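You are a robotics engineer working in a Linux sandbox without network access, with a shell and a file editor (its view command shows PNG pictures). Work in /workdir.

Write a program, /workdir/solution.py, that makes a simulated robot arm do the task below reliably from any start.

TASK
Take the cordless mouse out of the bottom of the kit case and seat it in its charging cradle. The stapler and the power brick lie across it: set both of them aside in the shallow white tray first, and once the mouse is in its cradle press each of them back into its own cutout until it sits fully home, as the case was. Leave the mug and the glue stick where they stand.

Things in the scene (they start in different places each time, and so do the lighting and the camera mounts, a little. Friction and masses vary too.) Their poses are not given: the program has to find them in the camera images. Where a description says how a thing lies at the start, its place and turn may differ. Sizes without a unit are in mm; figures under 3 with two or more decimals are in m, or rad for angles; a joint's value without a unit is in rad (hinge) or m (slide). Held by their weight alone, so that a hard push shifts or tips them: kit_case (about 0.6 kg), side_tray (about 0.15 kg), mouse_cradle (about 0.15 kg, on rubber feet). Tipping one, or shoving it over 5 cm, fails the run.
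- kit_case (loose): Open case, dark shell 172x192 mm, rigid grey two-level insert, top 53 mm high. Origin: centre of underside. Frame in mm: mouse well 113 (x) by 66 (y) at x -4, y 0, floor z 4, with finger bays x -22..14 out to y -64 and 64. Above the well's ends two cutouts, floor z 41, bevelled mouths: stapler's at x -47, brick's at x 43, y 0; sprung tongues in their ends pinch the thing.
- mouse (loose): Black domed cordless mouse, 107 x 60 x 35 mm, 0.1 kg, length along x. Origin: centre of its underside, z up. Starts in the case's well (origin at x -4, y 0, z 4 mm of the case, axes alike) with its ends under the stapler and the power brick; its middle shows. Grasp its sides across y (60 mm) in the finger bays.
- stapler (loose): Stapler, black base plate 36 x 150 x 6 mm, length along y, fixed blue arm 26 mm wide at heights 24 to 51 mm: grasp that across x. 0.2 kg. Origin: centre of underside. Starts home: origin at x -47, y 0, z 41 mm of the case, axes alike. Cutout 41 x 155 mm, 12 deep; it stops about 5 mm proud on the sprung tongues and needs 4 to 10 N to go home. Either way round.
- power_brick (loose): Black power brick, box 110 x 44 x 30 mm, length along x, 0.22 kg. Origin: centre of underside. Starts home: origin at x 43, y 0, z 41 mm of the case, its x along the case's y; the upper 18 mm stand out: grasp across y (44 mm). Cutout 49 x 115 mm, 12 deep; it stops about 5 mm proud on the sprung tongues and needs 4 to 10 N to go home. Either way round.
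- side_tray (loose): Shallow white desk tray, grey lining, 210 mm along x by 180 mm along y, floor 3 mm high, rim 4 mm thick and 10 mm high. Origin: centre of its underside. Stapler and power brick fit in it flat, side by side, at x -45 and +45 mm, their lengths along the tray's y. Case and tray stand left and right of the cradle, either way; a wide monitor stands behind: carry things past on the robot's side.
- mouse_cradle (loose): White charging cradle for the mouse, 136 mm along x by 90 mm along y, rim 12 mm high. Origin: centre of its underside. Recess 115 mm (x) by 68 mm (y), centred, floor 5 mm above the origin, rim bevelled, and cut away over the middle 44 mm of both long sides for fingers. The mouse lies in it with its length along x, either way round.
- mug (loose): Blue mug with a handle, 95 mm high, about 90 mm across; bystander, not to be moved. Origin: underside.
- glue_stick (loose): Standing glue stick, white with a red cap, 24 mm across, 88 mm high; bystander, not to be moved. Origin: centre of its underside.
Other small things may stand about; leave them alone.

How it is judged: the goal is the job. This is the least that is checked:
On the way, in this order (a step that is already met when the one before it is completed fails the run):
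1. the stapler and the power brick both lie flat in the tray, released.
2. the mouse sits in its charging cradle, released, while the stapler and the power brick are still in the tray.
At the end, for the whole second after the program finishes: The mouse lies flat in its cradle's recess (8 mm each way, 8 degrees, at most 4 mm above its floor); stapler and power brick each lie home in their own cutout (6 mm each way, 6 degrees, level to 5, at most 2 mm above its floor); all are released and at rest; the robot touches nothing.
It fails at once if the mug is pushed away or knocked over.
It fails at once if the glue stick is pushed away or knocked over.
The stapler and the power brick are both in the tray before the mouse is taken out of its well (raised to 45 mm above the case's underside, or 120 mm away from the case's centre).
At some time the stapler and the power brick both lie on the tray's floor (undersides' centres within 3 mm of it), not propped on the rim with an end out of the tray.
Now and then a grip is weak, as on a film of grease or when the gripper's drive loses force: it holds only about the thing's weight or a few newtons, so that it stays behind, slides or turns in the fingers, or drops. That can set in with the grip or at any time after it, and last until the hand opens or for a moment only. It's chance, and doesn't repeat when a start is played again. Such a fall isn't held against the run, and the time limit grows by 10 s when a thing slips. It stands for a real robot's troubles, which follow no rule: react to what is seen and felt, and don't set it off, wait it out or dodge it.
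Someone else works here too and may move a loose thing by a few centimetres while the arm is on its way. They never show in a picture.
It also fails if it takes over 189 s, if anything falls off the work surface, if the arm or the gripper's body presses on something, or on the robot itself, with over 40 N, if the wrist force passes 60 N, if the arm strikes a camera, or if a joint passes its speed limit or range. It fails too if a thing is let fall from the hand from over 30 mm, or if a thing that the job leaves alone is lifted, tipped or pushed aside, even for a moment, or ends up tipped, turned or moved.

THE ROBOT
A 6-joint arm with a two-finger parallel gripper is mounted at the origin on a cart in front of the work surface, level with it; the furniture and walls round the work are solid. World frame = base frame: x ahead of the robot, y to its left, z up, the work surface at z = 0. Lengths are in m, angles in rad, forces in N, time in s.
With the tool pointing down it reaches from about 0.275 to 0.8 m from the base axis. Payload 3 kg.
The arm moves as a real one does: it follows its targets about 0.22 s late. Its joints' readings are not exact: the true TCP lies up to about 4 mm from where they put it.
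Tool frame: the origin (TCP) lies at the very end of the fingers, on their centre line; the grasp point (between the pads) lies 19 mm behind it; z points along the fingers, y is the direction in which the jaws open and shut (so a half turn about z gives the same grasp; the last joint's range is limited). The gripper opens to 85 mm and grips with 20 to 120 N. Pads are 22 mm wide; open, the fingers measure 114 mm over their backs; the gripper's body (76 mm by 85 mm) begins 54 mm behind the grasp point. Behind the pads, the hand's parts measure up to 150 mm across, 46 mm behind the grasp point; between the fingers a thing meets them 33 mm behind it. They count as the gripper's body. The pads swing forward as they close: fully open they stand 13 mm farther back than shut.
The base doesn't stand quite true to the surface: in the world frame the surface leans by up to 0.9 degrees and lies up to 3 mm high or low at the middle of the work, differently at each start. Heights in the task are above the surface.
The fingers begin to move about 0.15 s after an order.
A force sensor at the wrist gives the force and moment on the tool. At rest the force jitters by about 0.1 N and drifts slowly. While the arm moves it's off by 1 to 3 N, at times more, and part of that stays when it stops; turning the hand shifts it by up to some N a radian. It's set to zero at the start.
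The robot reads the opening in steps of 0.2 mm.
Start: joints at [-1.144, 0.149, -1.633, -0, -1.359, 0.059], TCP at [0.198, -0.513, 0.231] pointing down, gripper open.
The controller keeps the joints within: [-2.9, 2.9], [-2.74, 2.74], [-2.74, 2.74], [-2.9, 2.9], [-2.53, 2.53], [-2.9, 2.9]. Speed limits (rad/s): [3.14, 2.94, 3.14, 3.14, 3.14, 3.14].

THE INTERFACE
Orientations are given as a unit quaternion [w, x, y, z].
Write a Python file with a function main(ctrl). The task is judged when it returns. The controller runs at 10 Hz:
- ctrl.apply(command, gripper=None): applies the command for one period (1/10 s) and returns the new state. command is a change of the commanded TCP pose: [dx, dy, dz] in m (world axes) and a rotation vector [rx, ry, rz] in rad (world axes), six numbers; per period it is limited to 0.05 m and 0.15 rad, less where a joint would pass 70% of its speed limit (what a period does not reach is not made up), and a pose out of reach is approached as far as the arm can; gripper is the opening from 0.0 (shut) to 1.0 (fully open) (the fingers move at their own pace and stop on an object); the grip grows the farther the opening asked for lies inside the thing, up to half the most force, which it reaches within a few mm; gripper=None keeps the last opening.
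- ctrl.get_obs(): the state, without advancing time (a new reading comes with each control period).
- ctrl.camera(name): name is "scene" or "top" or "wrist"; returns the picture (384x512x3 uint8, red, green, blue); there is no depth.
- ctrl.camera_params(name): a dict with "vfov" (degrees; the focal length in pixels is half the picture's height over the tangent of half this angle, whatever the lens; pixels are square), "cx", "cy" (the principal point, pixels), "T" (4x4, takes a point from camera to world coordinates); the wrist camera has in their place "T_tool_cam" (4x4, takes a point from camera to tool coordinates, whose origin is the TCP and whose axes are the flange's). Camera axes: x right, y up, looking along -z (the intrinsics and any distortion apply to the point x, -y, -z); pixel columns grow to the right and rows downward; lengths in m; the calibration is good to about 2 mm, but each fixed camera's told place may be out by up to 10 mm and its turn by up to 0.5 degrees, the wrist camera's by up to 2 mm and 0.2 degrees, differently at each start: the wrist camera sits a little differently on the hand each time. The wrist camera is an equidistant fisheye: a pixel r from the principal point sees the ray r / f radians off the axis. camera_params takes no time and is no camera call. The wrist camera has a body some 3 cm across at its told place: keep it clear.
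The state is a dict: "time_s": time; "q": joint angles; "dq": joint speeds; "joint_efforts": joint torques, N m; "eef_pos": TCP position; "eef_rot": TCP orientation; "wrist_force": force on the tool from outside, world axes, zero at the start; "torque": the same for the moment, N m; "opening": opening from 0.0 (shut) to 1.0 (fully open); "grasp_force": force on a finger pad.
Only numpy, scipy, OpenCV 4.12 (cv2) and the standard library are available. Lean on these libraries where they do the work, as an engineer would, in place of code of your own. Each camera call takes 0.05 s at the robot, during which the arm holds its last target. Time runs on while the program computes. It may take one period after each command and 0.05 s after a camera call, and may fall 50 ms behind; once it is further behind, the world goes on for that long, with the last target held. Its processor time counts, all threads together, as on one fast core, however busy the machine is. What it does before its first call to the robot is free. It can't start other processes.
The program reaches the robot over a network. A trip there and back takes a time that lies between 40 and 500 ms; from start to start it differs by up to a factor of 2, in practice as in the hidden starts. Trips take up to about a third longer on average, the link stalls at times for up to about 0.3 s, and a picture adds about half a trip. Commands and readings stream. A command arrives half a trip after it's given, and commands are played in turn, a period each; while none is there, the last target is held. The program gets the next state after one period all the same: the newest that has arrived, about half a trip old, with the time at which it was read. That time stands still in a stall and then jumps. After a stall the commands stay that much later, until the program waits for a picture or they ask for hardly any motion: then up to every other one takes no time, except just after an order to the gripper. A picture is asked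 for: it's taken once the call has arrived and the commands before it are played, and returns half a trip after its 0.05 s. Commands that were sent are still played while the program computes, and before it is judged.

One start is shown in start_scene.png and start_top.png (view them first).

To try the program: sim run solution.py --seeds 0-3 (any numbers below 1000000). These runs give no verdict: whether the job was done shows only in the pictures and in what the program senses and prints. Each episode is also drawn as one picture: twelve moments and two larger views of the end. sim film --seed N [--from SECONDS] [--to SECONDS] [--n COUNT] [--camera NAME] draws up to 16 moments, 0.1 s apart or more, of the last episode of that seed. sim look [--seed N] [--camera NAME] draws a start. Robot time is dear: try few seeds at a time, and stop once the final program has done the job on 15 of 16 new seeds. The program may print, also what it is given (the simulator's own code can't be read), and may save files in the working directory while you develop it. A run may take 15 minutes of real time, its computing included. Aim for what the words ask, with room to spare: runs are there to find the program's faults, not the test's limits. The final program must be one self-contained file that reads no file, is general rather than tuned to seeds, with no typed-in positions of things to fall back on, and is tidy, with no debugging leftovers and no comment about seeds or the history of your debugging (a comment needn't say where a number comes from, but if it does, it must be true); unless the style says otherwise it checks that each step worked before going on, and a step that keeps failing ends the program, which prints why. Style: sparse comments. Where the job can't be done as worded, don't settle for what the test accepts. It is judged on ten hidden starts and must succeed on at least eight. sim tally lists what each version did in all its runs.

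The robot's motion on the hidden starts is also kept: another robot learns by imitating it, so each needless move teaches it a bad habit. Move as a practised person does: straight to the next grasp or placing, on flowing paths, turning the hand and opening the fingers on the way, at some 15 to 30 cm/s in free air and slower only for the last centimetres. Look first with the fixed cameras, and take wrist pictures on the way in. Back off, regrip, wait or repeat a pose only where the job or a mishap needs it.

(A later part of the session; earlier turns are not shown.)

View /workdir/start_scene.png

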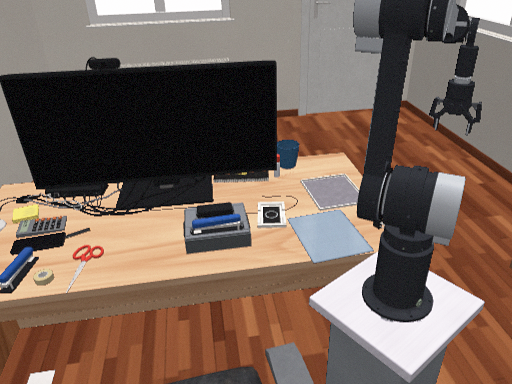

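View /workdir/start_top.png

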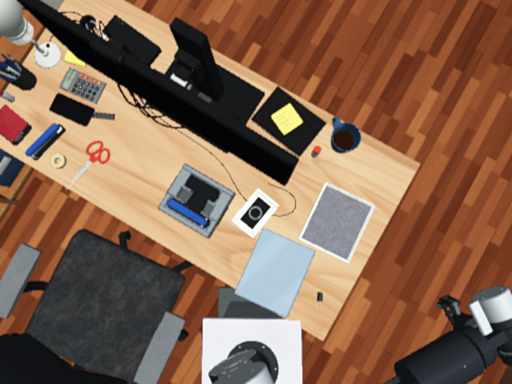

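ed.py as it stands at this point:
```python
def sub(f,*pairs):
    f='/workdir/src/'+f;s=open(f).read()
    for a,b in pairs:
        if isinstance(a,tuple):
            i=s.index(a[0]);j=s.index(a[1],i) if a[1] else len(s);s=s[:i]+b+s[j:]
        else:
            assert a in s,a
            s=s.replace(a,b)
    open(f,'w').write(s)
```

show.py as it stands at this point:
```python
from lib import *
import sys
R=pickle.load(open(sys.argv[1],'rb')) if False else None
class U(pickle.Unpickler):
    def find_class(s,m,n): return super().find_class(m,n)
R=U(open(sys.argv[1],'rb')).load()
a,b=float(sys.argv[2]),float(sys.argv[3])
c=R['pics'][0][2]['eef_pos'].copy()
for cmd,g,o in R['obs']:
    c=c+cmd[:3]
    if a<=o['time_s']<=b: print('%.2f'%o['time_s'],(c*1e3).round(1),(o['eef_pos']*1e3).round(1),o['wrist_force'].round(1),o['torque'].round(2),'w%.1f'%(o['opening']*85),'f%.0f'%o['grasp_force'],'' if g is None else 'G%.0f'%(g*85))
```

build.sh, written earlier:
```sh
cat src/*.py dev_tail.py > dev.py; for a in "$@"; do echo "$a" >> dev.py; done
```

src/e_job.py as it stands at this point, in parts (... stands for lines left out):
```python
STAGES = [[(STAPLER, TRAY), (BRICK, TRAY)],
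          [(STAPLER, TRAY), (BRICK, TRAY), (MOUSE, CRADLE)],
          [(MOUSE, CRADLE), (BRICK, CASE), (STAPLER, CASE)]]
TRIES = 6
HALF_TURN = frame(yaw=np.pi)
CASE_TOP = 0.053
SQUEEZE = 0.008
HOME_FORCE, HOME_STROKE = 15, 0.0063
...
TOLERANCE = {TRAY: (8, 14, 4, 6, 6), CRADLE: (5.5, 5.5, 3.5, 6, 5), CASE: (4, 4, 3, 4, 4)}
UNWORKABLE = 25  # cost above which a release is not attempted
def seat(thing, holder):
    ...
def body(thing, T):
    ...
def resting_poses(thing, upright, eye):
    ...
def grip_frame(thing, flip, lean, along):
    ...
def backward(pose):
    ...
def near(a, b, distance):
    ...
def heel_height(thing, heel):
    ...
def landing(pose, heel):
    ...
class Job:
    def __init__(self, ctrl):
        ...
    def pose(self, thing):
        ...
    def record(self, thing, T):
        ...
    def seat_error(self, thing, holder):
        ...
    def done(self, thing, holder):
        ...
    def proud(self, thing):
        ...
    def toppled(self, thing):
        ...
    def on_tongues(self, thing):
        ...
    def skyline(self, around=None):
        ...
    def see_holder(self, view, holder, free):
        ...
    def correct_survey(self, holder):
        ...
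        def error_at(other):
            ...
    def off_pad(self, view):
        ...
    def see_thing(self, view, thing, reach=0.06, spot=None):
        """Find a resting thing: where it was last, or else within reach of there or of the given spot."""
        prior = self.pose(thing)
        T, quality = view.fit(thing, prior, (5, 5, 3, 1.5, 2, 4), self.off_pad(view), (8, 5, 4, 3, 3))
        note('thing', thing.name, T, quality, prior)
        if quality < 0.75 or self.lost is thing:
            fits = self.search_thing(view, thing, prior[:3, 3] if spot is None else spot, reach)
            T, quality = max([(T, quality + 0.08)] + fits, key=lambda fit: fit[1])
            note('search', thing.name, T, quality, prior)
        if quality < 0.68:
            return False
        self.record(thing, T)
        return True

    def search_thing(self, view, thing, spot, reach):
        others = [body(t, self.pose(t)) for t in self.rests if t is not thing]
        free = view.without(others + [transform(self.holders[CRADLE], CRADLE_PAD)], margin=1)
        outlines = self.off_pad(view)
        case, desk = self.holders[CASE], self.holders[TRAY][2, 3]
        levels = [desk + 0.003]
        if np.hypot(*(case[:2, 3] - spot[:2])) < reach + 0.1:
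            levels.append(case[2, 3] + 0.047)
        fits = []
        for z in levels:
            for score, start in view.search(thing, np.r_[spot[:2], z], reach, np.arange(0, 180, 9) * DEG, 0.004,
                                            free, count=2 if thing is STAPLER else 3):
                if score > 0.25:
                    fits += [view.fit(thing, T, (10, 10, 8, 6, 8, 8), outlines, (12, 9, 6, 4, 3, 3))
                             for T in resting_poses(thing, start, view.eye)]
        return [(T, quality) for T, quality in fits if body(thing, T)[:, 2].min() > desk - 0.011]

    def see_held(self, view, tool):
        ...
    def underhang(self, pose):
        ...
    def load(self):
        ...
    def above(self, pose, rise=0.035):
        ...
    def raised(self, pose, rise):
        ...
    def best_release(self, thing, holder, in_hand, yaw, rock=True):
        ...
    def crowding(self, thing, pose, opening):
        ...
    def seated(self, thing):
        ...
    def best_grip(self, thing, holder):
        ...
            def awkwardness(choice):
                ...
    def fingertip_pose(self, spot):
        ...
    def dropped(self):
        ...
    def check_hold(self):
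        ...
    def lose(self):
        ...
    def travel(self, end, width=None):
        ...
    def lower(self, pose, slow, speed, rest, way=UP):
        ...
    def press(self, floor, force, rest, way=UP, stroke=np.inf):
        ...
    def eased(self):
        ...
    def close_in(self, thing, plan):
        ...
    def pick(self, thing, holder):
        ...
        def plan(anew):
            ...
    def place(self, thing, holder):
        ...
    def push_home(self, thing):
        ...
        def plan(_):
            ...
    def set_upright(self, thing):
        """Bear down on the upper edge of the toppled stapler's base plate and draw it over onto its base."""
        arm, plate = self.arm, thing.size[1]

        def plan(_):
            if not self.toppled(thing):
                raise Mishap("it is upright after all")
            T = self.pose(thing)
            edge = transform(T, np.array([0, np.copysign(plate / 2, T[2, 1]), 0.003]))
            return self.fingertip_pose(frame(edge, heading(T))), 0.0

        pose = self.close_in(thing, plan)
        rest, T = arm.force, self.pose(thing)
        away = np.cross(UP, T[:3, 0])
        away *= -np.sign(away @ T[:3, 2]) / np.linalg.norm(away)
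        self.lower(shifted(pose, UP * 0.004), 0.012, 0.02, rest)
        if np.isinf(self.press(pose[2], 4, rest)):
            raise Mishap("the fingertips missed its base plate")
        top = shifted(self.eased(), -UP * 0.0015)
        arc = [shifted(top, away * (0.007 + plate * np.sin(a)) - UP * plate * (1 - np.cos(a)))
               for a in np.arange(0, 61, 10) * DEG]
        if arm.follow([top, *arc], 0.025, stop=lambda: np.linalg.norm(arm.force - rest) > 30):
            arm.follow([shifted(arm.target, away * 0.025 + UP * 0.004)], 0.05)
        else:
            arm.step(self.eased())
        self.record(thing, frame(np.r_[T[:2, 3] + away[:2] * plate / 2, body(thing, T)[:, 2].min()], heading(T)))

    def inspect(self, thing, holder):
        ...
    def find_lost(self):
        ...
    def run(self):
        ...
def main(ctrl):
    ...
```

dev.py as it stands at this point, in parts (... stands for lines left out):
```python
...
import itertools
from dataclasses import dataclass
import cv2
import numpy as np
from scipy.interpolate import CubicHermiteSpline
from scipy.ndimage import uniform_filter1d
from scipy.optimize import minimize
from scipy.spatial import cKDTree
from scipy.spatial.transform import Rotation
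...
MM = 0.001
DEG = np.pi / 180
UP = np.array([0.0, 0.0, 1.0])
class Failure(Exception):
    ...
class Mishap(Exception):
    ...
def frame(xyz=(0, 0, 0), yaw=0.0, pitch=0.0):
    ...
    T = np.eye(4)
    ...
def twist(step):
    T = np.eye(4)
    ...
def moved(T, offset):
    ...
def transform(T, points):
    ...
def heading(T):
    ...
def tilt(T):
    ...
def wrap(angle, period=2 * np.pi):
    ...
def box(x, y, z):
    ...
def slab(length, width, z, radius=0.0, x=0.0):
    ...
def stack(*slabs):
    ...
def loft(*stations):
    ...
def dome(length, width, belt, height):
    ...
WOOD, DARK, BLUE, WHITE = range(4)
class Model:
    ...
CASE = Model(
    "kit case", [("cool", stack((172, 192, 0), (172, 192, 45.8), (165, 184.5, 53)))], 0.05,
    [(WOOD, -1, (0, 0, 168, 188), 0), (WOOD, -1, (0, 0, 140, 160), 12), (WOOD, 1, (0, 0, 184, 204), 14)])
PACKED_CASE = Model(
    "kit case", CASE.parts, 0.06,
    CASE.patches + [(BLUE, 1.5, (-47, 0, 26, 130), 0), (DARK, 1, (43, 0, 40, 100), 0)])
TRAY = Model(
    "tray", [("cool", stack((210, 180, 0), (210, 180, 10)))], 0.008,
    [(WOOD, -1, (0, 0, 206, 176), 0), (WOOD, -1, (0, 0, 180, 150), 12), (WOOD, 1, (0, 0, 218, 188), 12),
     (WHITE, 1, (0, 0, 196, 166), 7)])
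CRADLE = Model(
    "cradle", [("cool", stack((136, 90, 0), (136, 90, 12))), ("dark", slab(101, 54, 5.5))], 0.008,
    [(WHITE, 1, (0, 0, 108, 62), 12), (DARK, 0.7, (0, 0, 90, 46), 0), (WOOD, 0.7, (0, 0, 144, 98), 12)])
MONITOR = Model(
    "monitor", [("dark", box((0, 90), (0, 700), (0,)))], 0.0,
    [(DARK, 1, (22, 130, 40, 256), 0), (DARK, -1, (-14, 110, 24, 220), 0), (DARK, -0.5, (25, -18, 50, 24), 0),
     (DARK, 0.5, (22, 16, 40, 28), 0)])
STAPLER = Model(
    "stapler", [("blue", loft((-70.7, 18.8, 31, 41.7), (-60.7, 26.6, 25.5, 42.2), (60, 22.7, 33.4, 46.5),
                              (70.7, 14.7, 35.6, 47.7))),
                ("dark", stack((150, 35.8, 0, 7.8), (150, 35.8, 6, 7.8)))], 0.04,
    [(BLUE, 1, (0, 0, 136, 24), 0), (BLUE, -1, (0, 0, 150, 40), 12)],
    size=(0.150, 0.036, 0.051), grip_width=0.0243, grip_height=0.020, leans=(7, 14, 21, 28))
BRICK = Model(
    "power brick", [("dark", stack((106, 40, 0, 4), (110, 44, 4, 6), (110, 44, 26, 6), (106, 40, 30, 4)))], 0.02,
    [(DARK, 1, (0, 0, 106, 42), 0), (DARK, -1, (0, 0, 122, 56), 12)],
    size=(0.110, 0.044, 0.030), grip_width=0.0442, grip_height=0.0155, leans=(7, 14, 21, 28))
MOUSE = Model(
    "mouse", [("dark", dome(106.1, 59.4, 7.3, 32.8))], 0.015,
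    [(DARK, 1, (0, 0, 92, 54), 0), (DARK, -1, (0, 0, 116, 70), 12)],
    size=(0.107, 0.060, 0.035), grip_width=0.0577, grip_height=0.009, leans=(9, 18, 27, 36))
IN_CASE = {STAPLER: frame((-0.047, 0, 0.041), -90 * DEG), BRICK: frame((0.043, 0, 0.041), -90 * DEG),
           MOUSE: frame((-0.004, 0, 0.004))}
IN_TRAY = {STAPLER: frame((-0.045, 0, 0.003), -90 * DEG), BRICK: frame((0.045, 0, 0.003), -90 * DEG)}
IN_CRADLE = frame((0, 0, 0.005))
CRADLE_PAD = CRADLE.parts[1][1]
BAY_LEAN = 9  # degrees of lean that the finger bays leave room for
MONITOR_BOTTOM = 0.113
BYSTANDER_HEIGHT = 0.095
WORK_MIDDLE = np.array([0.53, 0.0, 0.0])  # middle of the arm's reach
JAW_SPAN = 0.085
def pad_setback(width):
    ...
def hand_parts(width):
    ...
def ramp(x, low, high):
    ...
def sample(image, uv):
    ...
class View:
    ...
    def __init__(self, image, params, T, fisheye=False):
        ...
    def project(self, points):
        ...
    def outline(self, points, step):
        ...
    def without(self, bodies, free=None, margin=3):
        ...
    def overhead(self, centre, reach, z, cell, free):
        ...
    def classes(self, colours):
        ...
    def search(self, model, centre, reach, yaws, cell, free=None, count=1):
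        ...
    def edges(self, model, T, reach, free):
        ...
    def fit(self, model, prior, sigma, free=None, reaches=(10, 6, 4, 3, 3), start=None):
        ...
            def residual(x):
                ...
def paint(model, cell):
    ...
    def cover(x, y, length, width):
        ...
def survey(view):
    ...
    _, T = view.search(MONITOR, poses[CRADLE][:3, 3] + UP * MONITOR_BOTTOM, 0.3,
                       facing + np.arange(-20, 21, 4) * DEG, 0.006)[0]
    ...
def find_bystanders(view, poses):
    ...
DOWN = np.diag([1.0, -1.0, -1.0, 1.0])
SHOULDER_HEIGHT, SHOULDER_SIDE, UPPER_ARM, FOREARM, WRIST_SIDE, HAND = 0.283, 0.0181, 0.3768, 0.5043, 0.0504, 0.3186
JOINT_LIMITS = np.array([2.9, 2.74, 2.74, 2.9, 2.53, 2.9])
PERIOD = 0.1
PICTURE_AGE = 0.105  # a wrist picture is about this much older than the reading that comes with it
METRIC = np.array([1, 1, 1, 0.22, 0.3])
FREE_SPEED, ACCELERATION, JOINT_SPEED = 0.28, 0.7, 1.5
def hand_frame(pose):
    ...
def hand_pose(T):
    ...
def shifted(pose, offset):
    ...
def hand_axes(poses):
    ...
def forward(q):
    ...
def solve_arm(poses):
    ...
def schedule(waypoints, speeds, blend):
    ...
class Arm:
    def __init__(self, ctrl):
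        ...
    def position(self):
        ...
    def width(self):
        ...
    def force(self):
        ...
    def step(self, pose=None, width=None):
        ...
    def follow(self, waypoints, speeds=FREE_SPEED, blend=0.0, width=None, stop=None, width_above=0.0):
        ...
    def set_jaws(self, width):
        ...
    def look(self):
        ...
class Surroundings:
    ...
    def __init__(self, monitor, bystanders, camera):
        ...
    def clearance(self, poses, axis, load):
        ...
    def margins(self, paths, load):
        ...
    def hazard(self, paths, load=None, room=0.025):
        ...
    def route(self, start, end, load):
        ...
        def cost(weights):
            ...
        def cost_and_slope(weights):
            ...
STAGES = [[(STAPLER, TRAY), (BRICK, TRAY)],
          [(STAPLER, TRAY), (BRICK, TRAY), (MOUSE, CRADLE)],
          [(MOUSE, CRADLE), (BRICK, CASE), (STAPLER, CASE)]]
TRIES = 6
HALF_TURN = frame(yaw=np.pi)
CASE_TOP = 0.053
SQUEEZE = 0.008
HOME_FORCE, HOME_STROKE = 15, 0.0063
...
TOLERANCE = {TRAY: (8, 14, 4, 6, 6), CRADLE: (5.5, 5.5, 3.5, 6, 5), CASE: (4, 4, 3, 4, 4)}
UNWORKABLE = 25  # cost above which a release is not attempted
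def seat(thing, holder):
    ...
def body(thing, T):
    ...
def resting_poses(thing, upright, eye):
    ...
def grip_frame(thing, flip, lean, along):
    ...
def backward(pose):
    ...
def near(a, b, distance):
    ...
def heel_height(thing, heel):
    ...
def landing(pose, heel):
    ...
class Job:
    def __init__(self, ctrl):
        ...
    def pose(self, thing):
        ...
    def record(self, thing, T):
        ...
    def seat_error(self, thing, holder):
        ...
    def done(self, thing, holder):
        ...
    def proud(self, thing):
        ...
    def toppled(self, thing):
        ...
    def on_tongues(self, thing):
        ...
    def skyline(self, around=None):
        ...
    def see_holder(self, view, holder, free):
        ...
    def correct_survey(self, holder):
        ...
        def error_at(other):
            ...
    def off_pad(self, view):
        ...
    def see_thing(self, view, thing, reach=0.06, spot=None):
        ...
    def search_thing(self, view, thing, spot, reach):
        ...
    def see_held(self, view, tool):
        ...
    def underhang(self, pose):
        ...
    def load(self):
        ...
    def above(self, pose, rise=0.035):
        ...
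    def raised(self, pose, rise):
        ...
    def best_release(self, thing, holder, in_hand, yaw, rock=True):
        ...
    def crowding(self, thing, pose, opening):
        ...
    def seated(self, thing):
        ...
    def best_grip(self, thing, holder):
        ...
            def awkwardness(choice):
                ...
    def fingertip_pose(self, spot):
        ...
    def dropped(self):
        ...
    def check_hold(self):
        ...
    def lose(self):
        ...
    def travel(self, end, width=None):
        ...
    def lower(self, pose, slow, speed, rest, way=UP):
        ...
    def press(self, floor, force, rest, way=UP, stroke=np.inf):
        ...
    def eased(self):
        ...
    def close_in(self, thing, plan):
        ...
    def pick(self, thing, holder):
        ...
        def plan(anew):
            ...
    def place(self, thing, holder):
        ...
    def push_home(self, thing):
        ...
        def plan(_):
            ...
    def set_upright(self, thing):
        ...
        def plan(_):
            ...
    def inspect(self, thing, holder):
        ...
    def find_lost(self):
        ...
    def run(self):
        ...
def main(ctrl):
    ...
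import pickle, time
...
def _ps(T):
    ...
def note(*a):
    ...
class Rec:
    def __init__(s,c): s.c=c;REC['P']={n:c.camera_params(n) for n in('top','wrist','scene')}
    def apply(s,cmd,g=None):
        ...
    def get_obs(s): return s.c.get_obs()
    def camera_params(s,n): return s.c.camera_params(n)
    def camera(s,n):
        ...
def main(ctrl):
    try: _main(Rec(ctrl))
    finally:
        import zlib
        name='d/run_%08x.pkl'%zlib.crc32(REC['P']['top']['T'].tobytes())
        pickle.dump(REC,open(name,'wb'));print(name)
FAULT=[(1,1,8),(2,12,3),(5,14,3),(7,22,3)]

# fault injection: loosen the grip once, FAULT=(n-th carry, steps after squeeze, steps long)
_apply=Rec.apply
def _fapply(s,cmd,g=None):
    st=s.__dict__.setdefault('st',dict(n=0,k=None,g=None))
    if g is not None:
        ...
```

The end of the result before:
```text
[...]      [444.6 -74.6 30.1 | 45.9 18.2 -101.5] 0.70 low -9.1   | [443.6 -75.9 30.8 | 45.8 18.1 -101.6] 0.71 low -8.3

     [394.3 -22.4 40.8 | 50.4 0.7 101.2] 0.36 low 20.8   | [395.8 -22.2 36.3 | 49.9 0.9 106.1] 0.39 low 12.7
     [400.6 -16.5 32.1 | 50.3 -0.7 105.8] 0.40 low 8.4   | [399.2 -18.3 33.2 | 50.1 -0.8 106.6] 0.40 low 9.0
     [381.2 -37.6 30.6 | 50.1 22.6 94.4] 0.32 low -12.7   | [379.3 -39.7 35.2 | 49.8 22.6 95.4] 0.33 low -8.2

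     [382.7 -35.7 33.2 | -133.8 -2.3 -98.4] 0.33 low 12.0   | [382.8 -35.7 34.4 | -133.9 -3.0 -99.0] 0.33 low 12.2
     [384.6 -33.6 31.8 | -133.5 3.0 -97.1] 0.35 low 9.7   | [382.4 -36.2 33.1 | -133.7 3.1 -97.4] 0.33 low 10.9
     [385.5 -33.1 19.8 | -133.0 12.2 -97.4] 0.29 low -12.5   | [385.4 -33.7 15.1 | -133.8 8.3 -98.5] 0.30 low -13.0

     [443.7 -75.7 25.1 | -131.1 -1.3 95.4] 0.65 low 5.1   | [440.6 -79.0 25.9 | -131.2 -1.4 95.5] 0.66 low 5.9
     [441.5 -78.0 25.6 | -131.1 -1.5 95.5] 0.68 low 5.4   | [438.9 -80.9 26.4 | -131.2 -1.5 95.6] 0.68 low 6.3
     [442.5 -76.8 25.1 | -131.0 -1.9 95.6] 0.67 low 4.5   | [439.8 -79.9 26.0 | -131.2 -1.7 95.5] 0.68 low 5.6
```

```bash
cd /workdir; python3 - <<'E'
from ed import sub
sub('e_job.py',
("        return [(T, quality) for T, quality in fits if body(thing, T)[:, 2].min() > desk - 0.011]",
 "        return [(T, quality - 0.3 * abs(T[2, 0])) for T, quality in fits if body(thing, T)[:, 2].min() > desk - 0.011]"),
("        if quality < 0.68:\n            return False","        if quality < 0.66:\n            return False"),
('''        self.lower(shifted(pose, UP * 0.004), 0.012, 0.02, rest)
        if np.isinf(self.press(pose[2], 4, rest)):''','''        self.lower(shifted(pose, UP * 0.004), 0.012, 0.02, rest)
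        if np.isinf(self.press(max(pose[2] - 0.014, self.holders[TRAY][2, 3] + plate), 4, rest)):'''),
('''        self.record(thing, frame(np.r_[T[:2, 3] + away[:2] * plate / 2, body(thing, T)[:, 2].min()], heading(T)))''',
'''        self.record(thing, frame(np.r_[T[:2, 3] + away[:2] * plate / 2, top[2] - plate], heading(T)))'''),
)
E
sh build.sh 'FAULT=[(1,1,8),(2,12,3),(5,14,3),(7,22,3)]'; cat fault.py >> dev.py; sim run dev.py --seeds 8 2>&1 | grep -v ' grip \| home \| holder '
```

```text
seed 8: ran (33.28 s, 0.99 s of it while the program computed)
  peaks (forces smoothed over 0.04 s; joint_speed as a share of its limit): {'wrist_N': 38.74, 'joint_speed': 0.3}
  printed:
    4.5 grasp stapler 24.9 0.1707284582042388 [-0.014  0.246  0.07 ] [ 0.081 -0.441  1.108]
    FAULT stapler
    stapler: it slipped out of the fingers
    7.0 p3 thing stapler [458.0 -215.4 0.0 | -111.3 0.0 0.0] q0.00 d [0.0 0.0 0.0 | -0.0 0.0 0.0]
    7.0 p3 search stapler [450.2 -273.4 44.2 | -109.5 0.5 -1.8] q0.91 d [56.9 13.8 44.2 | 1.9 0.5 -1.8]
    8.7 p4 thing stapler [450.4 -271.9 44.0 | -109.7 -0.0 -1.5] q0.94 d [-1.2 0.0 -0.5 | -0.4 -0.8 0.3]
    10.0 grasp stapler 26.1 0.0 [0.045 0.583 0.112] [ 0.218 -0.393  1.242]
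    FAULT stapler
    stapler: it slipped out of the fingers
    13.5 p6 thing stapler [457.4 -52.3 0.1 | -114.9 0.0 -0.3] q0.08 d [0.4 0.0 0.1 | 0.6 0.0 -0.3]
    13.5 p6 search stapler [439.3 -92.4 34.0 | 47.3 20.8 -101.5] q0.72 d [44.5 0.8 34.0 | 162.7 20.8 -101.5]
    15.4 p7 thing stapler [438.5 -92.4 34.1 | 46.7 18.0 -101.5] q0.75 d [-0.6 0.0 0.6 | -2.6 1.1 0.1]
    15.4 p7 search stapler [438.5 -92.4 34.1 | 46.7 18.0 -101.5] q0.83 d [-0.6 0.0 0.6 | -2.6 1.1 0.1]
    22.6 p8 thing stapler [451.6 -104.8 3.6 | 46.7 0.0 0.0] q0.00 d [0.0 0.0 0.0 | 0.0 0.0 0.0]
    22.6 p8 search stapler [431.8 -95.8 31.3 | -127.3 -1.6 100.8] q0.74 d [-7.0 20.6 27.7 | -174.0 -1.6 100.8]
    stapler: it lies on its side
    24.1 p9 thing stapler [431.4 -95.3 33.7 | -127.3 -2.0 101.3] q0.78 d [-0.1 2.5 0.1 | 0.5 0.0 0.6]
    31.3 p11 thing stapler [445.7 -106.2 3.3 | -127.3 0.0 0.0] q0.00 d [0.0 0.0 0.0 | -0.0 0.0 0.0]
    31.3 p11 search stapler [434.2 -94.1 30.6 | -127.2 -1.2 101.0] q0.85 d [-2.6 -16.5 27.3 | 0.1 -1.2 101.0]
    stapler: it lies on its side
    Stopped: the stapler is still not in the tray after 6 tries.
    d/run_fb188aca.pkl
seed 8 drawn, picture: /workdir/pics/film_18_8.png
1 run
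```

```bash
cd /workdir; cp d/run_fb188aca.pkl d/topple2.pkl; python3 show.py d/topple2.pkl 16 22 | cut -c1-110; python3 show.py d/topple2.pkl 25 30.5 | cut -c1-110; sim film --seed 8 --from 25.5 --to 30.5 --n 12 --camera wrist
```

```text
16.02 [437.2 -84.1  68. ] [438.7 -84.   88.4] [-0.1  0.4  0.2] [-0.01 -0.01  0.02] w0.0 f0 
16.12 [437.2 -84.1  65.1] [438.5 -84.2  84.3] [-0.2  1.1  0.3] [-0.01 -0.01  0.  ] w0.0 f0 
16.23 [437.2 -84.1  63.1] [437.9 -84.4  77.4] [0.  0.3 0.3] [-0.01 -0.    0.  ] w0.0 f0 
16.32 [437.2 -84.1  61.2] [437.2 -84.4  70.9] [0.  0.2 0.2] [-0.01  0.01  0.03] w0.0 f0 
16.43 [437.2 -84.1  59.2] [437.  -84.4  66.9] [-0.6  0.9 -0.7] [-0.01 -0.    0.02] w0.0 f0 
16.52 [437.2 -84.1  57.3] [437.2 -84.5  64.6] [-0.4  0.8 -0. ] [-0.01 -0.01  0.02] w0.0 f0 
16.62 [437.2 -84.1  55.3] [437.4 -84.5  62.3] [-0.2  0.7 -0.1] [ 0.01 -0.01  0.02] w0.0 f0 
16.73 [437.2 -84.1  54.3] [437.4 -84.5  60.3] [0.  0.9 0.4] [ 0.01 -0.    0.02] w0.0 f0 
16.82 [437.2 -84.1  54.1] [437.4 -84.5  58.4] [-0.2  0.8  0.4] [-0.   -0.01  0.01] w0.0 f0 
16.93 [437.2 -84.1  53.9] [437.3 -84.5  56.5] [-0.1  0.9  0.3] [0.01 0.01 0.01] w0.0 f0 
17.02 [437.2 -84.1  53.7] [437.3 -84.5  55.5] [-0.3  0.5  0.2] [0.   0.01 0.02] w0.0 f0 
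17.12 [437.2 -84.1  52.9] [437.3 -84.5  55. ] [-0.   1.1  0.1] [-0.01 -0.01  0.02] w0.0 f0 
17.23 [437.2 -84.1  52.4] [437.4 -84.5  54.7] [-0.2  0.9  0.3] [ 0.   -0.    0.01] w0.0 f0 
17.32 [437.2 -84.1  52.1] [437.4 -84.5  54.3] [-0.1  0.8  0.2] [0.01 0.   0.  ] w0.0 f0 
17.43 [437.2 -84.1  51.6] [437.4 -84.5  53.7] [0.1 0.7 0.2] [ 0.01 -0.01  0.02] w0.0 f0 
17.52 [437.2 -84.1  51. ] [437.3 -84.5  53.1] [-0.1  0.6 -0. ] [ 0.   -0.01  0.02] w0.0 f0 
17.60 [437.2 -84.1  50.5] [437.3 -84.5  52.8] [-0.4  0.7  0. ] [0.   0.01 0.01] w0.0 f0 
17.60 [437.2 -84.1  50.2] [437.3 -84.5  52.8] [-0.4  0.7  0. ] [0.   0.01 0.01] w0.0 f0 
17.82 [437.2 -84.1  50. ] [437.3 -84.5  51.7] [-0.3  0.9 -0.3] [ 0. -0.  0.] w0.0 f0 
17.93 [437.2 -84.1  49.1] [437.3 -84.5  51.3] [-0.2  0.4  0.1] [ 0.   -0.    0.01] w0.0 f0 
18.02 [437.2 -84.1  48.7] [437.3 -84.5  51. ] [-0.1  0.7  0.1] [-0.01 -0.    0.  ] w0.0 f0 
18.12 [437.2 -84.1  48.4] [437.4 -84.5  50.7] [-0.2  0.6  0. ] [ 0.01 -0.    0.02] w0.0 f0 
18.23 [437.2 -84.1  48.1] [437.4 -84.5  50.2] [-0.   0.5 -0. ] [-0.02  0.    0.01] w0.0 f0 
18.32 [437.2 -84.1  47.6] [437.3 -84.5  49.7] [-0.2  0.6 -0. ] [0.01 0.   0.01] w0.0 f0 
18.43 [437.2 -84.1  47.1] [437.3 -84.5  49.2] [-0.   0.5  0.1] [ 0.01 -0.    0.02] w0.0 f0 
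18.52 [437.2 -84.1  46.6] [437.3 -84.5  48.9] [-0.2  0.6  0.2] [-0. -0.  0.] w0.0 f0 
18.62 [437.2 -84.1  46.3] [437.4 -84.5  48.5] [0.2 0.7 0. ] [ 0.01 -0.01  0.02] w0.0 f0 
18.73 [437.2 -84.1  45.8] [437.4 -84.5  48. ] [-0.1  0.6  0. ] [-0.01  0.01  0.01] w0.0 f0 
18.82 [437.2 -84.1  45.4] [437.3 -84.1  47.5] [-0.   0.9  0.1] [0.02 0.   0.01] w0.0 f0 
18.93 [437.2 -84.1  44.8] [437.3 -84.1  47.1] [-0.3  1.  -0. ] [-0.01 -0.    0.01] w0.0 f0 
19.02 [437.2 -84.1  44.4] [437.3 -84.1  46.7] [-0.3  0.6  0.3] [ 0.01 -0.    0.01] w0.0 f0 
19.12 [437.2 -84.1  44. ] [437.3 -84.1  46.2] [-0.3  0.6  0.2] [ 0.   -0.01  0.01] w0.0 f0 
19.23 [437.2 -84.1  43.6] [437.3 -84.1  45.7] [-0.2  0.8  0.1] [ 0.   -0.    0.01] w0.0 f0 
19.32 [437.2 -84.1  43.1] [437.3 -84.1  45.3] [-0.   0.7 -0. ] [-0.   -0.01  0.02] w0.0 f0 
19.43 [437.2 -84.1  42.6] [437.3 -84.1  44.8] [-0.4  0.8  0.3] [-0.01 -0.    0.02] w0.0 f0 
19.52 [437.2 -84.1  42.2] [437.4 -84.1  44.5] [0.  0.9 0.2] [ 0.   -0.01  0.02] w0.0 f0 
19.62 [437.2 -84.1  41.8] [437.4 -84.1  44. ] [-0.4  1.2  0.3] [-0.   -0.    0.01] w0.0 f0 
19.72 [437.2 -84.1  41.3] [437.3 -84.1  43.5] [-0.4  1.   0.4] [ 0.01 -0.01  0.01] w0.0 f0 
19.82 [437.2 -84.1  40.9] [437.3 -84.1  43.1] [-0.4  0.9  0.1] [0.   0.01 0.01] w0.0 f0 
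19.93 [437.2 -84.1  40.4] [437.3 -84.1  42.6] [-0.3  0.8  0.3] [0.01 0.   0.01] w0.0 f0 
20.02 [437.2 -84.1  40. ] [437.3 -84.1  42.2] [-0.2  0.8  0.2] [-0.   -0.01  0.01] w0.0 f0 
20.12 [437.2 -84.1  39.6] [437.5 -84.1  41.8] [-0.5  0.   2.3] [-0.16  0.02  0.01] w0.0 f1 
20.23 [437.2 -84.1  39.2] [437.6 -84.2  41.6] [-0.7 -1.1  5.2] [-0.39  0.09  0.01] w0.0 f3 
20.32 [437.2 -84.1  38.9] [437.8 -84.2  41.3] [-1.1 -2.4  8.8] [-0.56  0.17  0.01] w0.0 f4 
20.43 [437.2 -84.1  38.7] [437.9 -84.3  41.1] [-1.6 -3.1 11.7] [-0.74  0.23 -0.  ] w0.0 f6 
20.51 [437.6 -84.4  39.7] [438.1 -84.3  41. ] [-1.9 -4.  14. ] [-0.91  0.25  0.02] w0.0 f7 
20.62 [439.3 -86.1  39.7] [438.3 -84.3  40.8] [-1.7 -4.8 16.6] [-1.07  0.27 -0.  ] w0.0 f8 
20.72 [441.  -87.7  39.7] [438.3 -84.4  40.7] [-2.  -5.3 18.4] [-1.19  0.29  0.01] w0.0 f9 
20.82 [442.8 -89.3  39.6] [438.4 -84.8  40.8] [ 2.1 -1.9 16.6] [-0.5  -0.5   0.01] w0.0 f8 
20.93 [444.5 -90.9  39.4] [438.9 -85.5  40.2] [ 5.3 -2.4 26.5] [-0.66 -1.12  0.02] w0.0 f13 
21.02 [446.2 -92.6  39.2] [439.9 -86.8  40. ] [ 4.3 -2.2 21.4] [-0.62 -0.99  0.02] w0.0 f10 
21.12 [447.9 -94.2  38.8] [441.  -88.1  39.6] [-1.1  3.2 27.9] [0.49 0.02 0.04] w0.0 f14 
21.23 [449.6 -95.7  38.1] [442.9 -89.6  39.6] [-1.6  1.  30. ] [0.13 0.27 0.03] w0.0 f15 
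21.32 [451.2 -97.3  37.5] [444.8 -91.2  39.6] [-1.   1.6 30.2] [0.16 0.1  0.03] w0.0 f15 
21.43 [451.2 -97.3  39.6] [446.7 -92.8  39.4] [-0.1  1.8 29.8] [ 0.22 -0.08  0.03] w0.0 f15 
21.52 [451.2 -97.3  42.6] [448.5 -94.4  39.1] [ 1.4  1.3 29.9] [ 0.23 -0.33  0.03] w0.0 f15 
21.61 [451.2 -97.3  51.4] [449.8 -95.6  38.9] [ 2.7  1.3 26.6] [ 0.2  -0.65  0.02] w-0.0 f13 
21.73 [451.2 -97.3  66.1] [450.8 -96.6  38.9] [ 2.9  2.3 17.2] [ 0.33 -0.67  0.01] w-0.0 f9 
21.82 [451.2 -97.3  84.4] [450.7 -96.8  39.1] [ 3.2  2.6 12.3] [ 0.38 -0.61  0.01] w-0.0 f6 
21.93 [451.3 -99.2  91.7] [447.  -96.4  40.9] [-0.4  0.6 -0.7] [-0.   -0.01  0.01] w0.0 f0 
25.02 [426.6 -90.9  59.3] [426.5 -91.3  66.3] [0.5 1.  0.1] [ 0.01 -0.01  0.01] w0.0 f0 
25.12 [426.6 -90.9  57.5] [426.7 -91.3  64.2] [-0.1  0.5 -0.3] [-0.    0.    0.01] w0.0 f0 
25.23 [426.6 -90.9  55.7] [426.7 -91.3  62.3] [-0.1  0.8  0.2] [-0. -0.  0.] w0.0 f0 
25.32 [426.6 -90.9  54.8] [426.8 -91.3  60.5] [ 0.3  0.9 -0. ] [0.   0.   0.01] w0.0 f0 
25.43 [426.6 -90.9  54.6] [426.7 -91.3  58.6] [-0.2  0.4 -0.1] [0.02 0.01 0.02] w0.0 f0 
25.52 [426.6 -90.9  54.4] [426.7 -91.3  57. ] [-0.1  1.3 -0.2] [ 0.   -0.    0.03] w0.0 f0 
25.62 [426.6 -90.9  54.2] [426.6 -91.3  56. ] [-0.3  0.6 -0. ] [-0.   -0.01  0.02] w0.0 f0 
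25.73 [426.6 -90.9  53.4] [426.7 -91.3  55.5] [-0.3  0.5 -0. ] [-0.   -0.    0.01] w0.0 f0 
25.82 [426.6 -90.9  52.9] [426.7 -91.3  55.2] [-0.1  0.4  0.1] [-0.    0.02  0.01] w0.0 f0 
25.93 [426.6 -90.9  52.5] [426.7 -91.3  54.8] [-0.4  0.7  0. ] [ 0.01 -0.01  0.01] w0.0 f0 
26.01 [426.6 -90.9  52.1] [426.7 -91.3  54.3] [0.  0.6 0.3] [0. 0. 0.] w0.0 f0 
26.06 [426.6 -90.9  51.6] [426.7 -91.3  54. ] [-0.1  0.6  0.4] [-0.   -0.01  0.01] w0.0 f0 
26.06 [426.6 -90.9  51.4] [426.7 -91.3  54. ] [-0.1  0.6  0.4] [-0.   -0.01  0.01] w0.0 f0 
26.32 [426.6 -90.9  51.2] [426.7 -91.3  52.9] [-0.2  0.8  0. ] [ 0.01 -0.01 -0.  ] w0.0 f0 
26.42 [426.6 -90.9  50.3] [426.7 -91.3  52.8] [0.  0.7 0.1] [ 0.01 -0.01  0.  ] w0.0 f0 
26.52 [426.6 -90.9  50.1] [426.7 -91.3  52.5] [0.1 0.9 0.1] [ 0. -0. -0.] w0.0 f0 
26.62 [426.6 -90.9  49.9] [426.7 -91.3  52.1] [-0.   0.7  0. ] [-0.01  0.    0.01] w0.0 f0 
26.73 [426.6 -90.9  49.5] [426.7 -91.3  51.5] [-0.1  0.8  0.3] [ 0.   -0.02  0.01] w0.0 f0 
26.82 [426.6 -90.9  48.8] [426.6 -91.3  51. ] [-0.1  0.9 -0. ] [0.   0.   0.02] w0.0 f0 
26.93 [426.6 -90.9  48.3] [426.6 -91.3  50.6] [-0.4  0.7  0.1] [0.01 0.   0.01] w0.0 f0 
27.02 [426.6 -90.9  48. ] [426.7 -91.3  50.3] [-0.5  0.7  0. ] [0.   0.01 0.01] w0.0 f0 
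27.12 [426.6 -90.9  47.7] [426.7 -91.3  49.9] [0.1 0.5 0.1] [0.01 0.01 0.  ] w0.0 f0 
27.23 [426.6 -90.9  47.2] [426.7 -91.3  49.3] [-0.   0.7  0.1] [0.01 0.   0.01] w0.0 f0 
27.32 [426.6 -90.9  46.7] [426.6 -91.3  48.9] [ 0.   0.8 -0.1] [-0. -0.  0.] w0.0 f0 
27.42 [426.6 -90.9  46.3] [426.7 -91.3  48.5] [-0.1  0.8  0.1] [ 0.01 -0.    0.  ] w0.0 f0 
27.52 [426.6 -90.9  45.9] [426.7 -91.3  48.1] [-0.   0.5  0.1] [-0.01 -0.    0.01] w0.0 f0 
27.61 [426.6 -90.9  45.5] [426.7 -91.3  47.7] [-0.1  0.8  0.1] [ 0.01 -0.    0.01] w0.0 f0 
27.73 [426.6 -90.9  45.1] [426.7 -91.3  47.2] [-0.3  0.6 -0. ] [ 0.02 -0.    0.  ] w0.0 f0 
27.82 [426.6 -90.9  44.5] [426.7 -91.3  46.8] [ 0.1  0.8 -0. ] [0.01 0.   0.02] w0.0 f0 
27.93 [426.6 -90.9  44.2] [426.7 -91.3  46.4] [-0.3  0.6  0.4] [-0.   -0.01  0.01] w0.0 f0 
28.02 [426.6 -90.9  43.7] [426.7 -91.3  45.9] [-0.3  0.7  0.1] [-0.   -0.    0.01] w0.0 f0 
28.12 [426.6 -90.9  43.3] [426.7 -91.3  45.5] [-0.3  0.6  0.1] [0.   0.   0.01] w0.0 f0 
28.21 [426.6 -90.9  42.9] [426.7 -91.1  45.1] [-0.2  0.5  0.2] [ 0.   -0.01  0.01] w0.0 f0 
28.32 [426.6 -90.9  42.4] [426.7 -90.9  44.6] [-0.1  0.5  0.1] [ 0.   -0.01  0.  ] w0.0 f0 
28.43 [426.6 -90.9  41.9] [426.7 -91.   44.1] [-0.2  0.6 -0.2] [-0.01  0.01  0.03] w0.0 f0 
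28.52 [426.6 -90.9  41.5] [426.7 -91.   43.7] [-0.1  0.5 -0.1] [ 0.   -0.    0.02] w0.0 f0 
28.62 [426.6 -90.9  41.1] [426.7 -91.   43.3] [-0.2  0.6  0.3] [ 0.01 -0.01  0.01] w0.0 f0 
28.73 [426.6 -90.9  40.6] [426.7 -90.9  42.8] [-0.4  0.6  0. ] [ 0.   -0.    0.02] w0.0 f0 
28.82 [426.6 -90.9  40.2] [426.7 -91.   42.3] [-0.4  0.7  0.1] [-0.01  0.    0.03] w0.0 f0 
28.93 [426.6 -90.9  39.7] [426.8 -91.   42. ] [ 0.  -0.1  1.7] [-0.13  0.    0.01] w0.0 f1 
29.02 [426.6 -90.9  39.4] [426.9 -91.   41.7] [-0.4 -1.2  4.4] [-0.33  0.05  0.01] w0.0 f2 
29.12 [426.6 -90.9  39.1] [427.1 -91.   41.4] [-0.8 -2.   7.3] [-0.49  0.08  0.  ] w0.0 f4 
29.23 [426.6 -90.9  38.8] [427.4 -91.1  41.2] [-0.2 -2.2  9.2] [-0.57 -0.03  0.01] w0.0 f5 
29.32 [426.6 -90.9  38.6] [427.7 -91.1  41. ] [ 0.3 -2.6 10.7] [-0.64 -0.11 -0.  ] w0.0 f5 
29.43 [426.6 -90.9  38.4] [427.9 -91.2  40.8] [ 0.5 -2.9 11.5] [-0.68 -0.2   0.  ] w0.0 f6 
29.52 [426.9 -91.2  39.3] [428.1 -91.2  40.6] [ 0.9 -2.7 11.1] [-0.64 -0.26  0.01] w0.0 f6 
29.62 [428.8 -92.7  39.3] [428.1 -91.2  40.3] [ 1.2 -2.4  9.8] [-0.55 -0.28 -0.01] w0.0 f5 
29.73 [430.7 -94.1  39.3] [428.1 -91.2  40.1] [ 1.2 -2.   9. ] [-0.47 -0.35 -0.01] w0.0 f5 
29.82 [432.6 -95.5  39.3] [428.1 -91.2  40. ] [ 1.6 -2.2  9.9] [-0.49 -0.39 -0.01] w0.0 f5 
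29.93 [434.5 -97.   39.1] [428.  -91.2  39.5] [ 3.6 -2.  28.2] [-0.48 -0.86 -0.03] w0.0 f14 
30.02 [436.4 -98.4  38.9] [428.9 -91.4  39.3] [-8.4 -6.5 36.5] [-1.25  1.45 -0.03] w0.0 f18 
30.12 [436.4 -98.4  39.3] [430.9 -91.7  39.3] [-8.2 -6.  36.6] [-1.27  1.47 -0.01] w0.0 f18 
30.23 [436.4 -98.4  42.4] [433.2 -92.4  39.4] [-7.8 -6.9 37.2] [-1.39  1.45 -0.  ] w0.0 f19 
30.32 [436.4 -98.4  51.4] [435.1 -93.6  39.4] [-8.  -7.9 36.9] [-1.6   1.41 -0.01] w0.0 f18 
30.43 [436.4 -98.4  66.4] [436.1 -94.3  39.4] [-6.  -6.2 28.8] [-1.26  1.12 -0.01] w0.0 f15 
picture: /workdir/pics/part_3_8.png
```

View /workdir/pics/part_3_8.png

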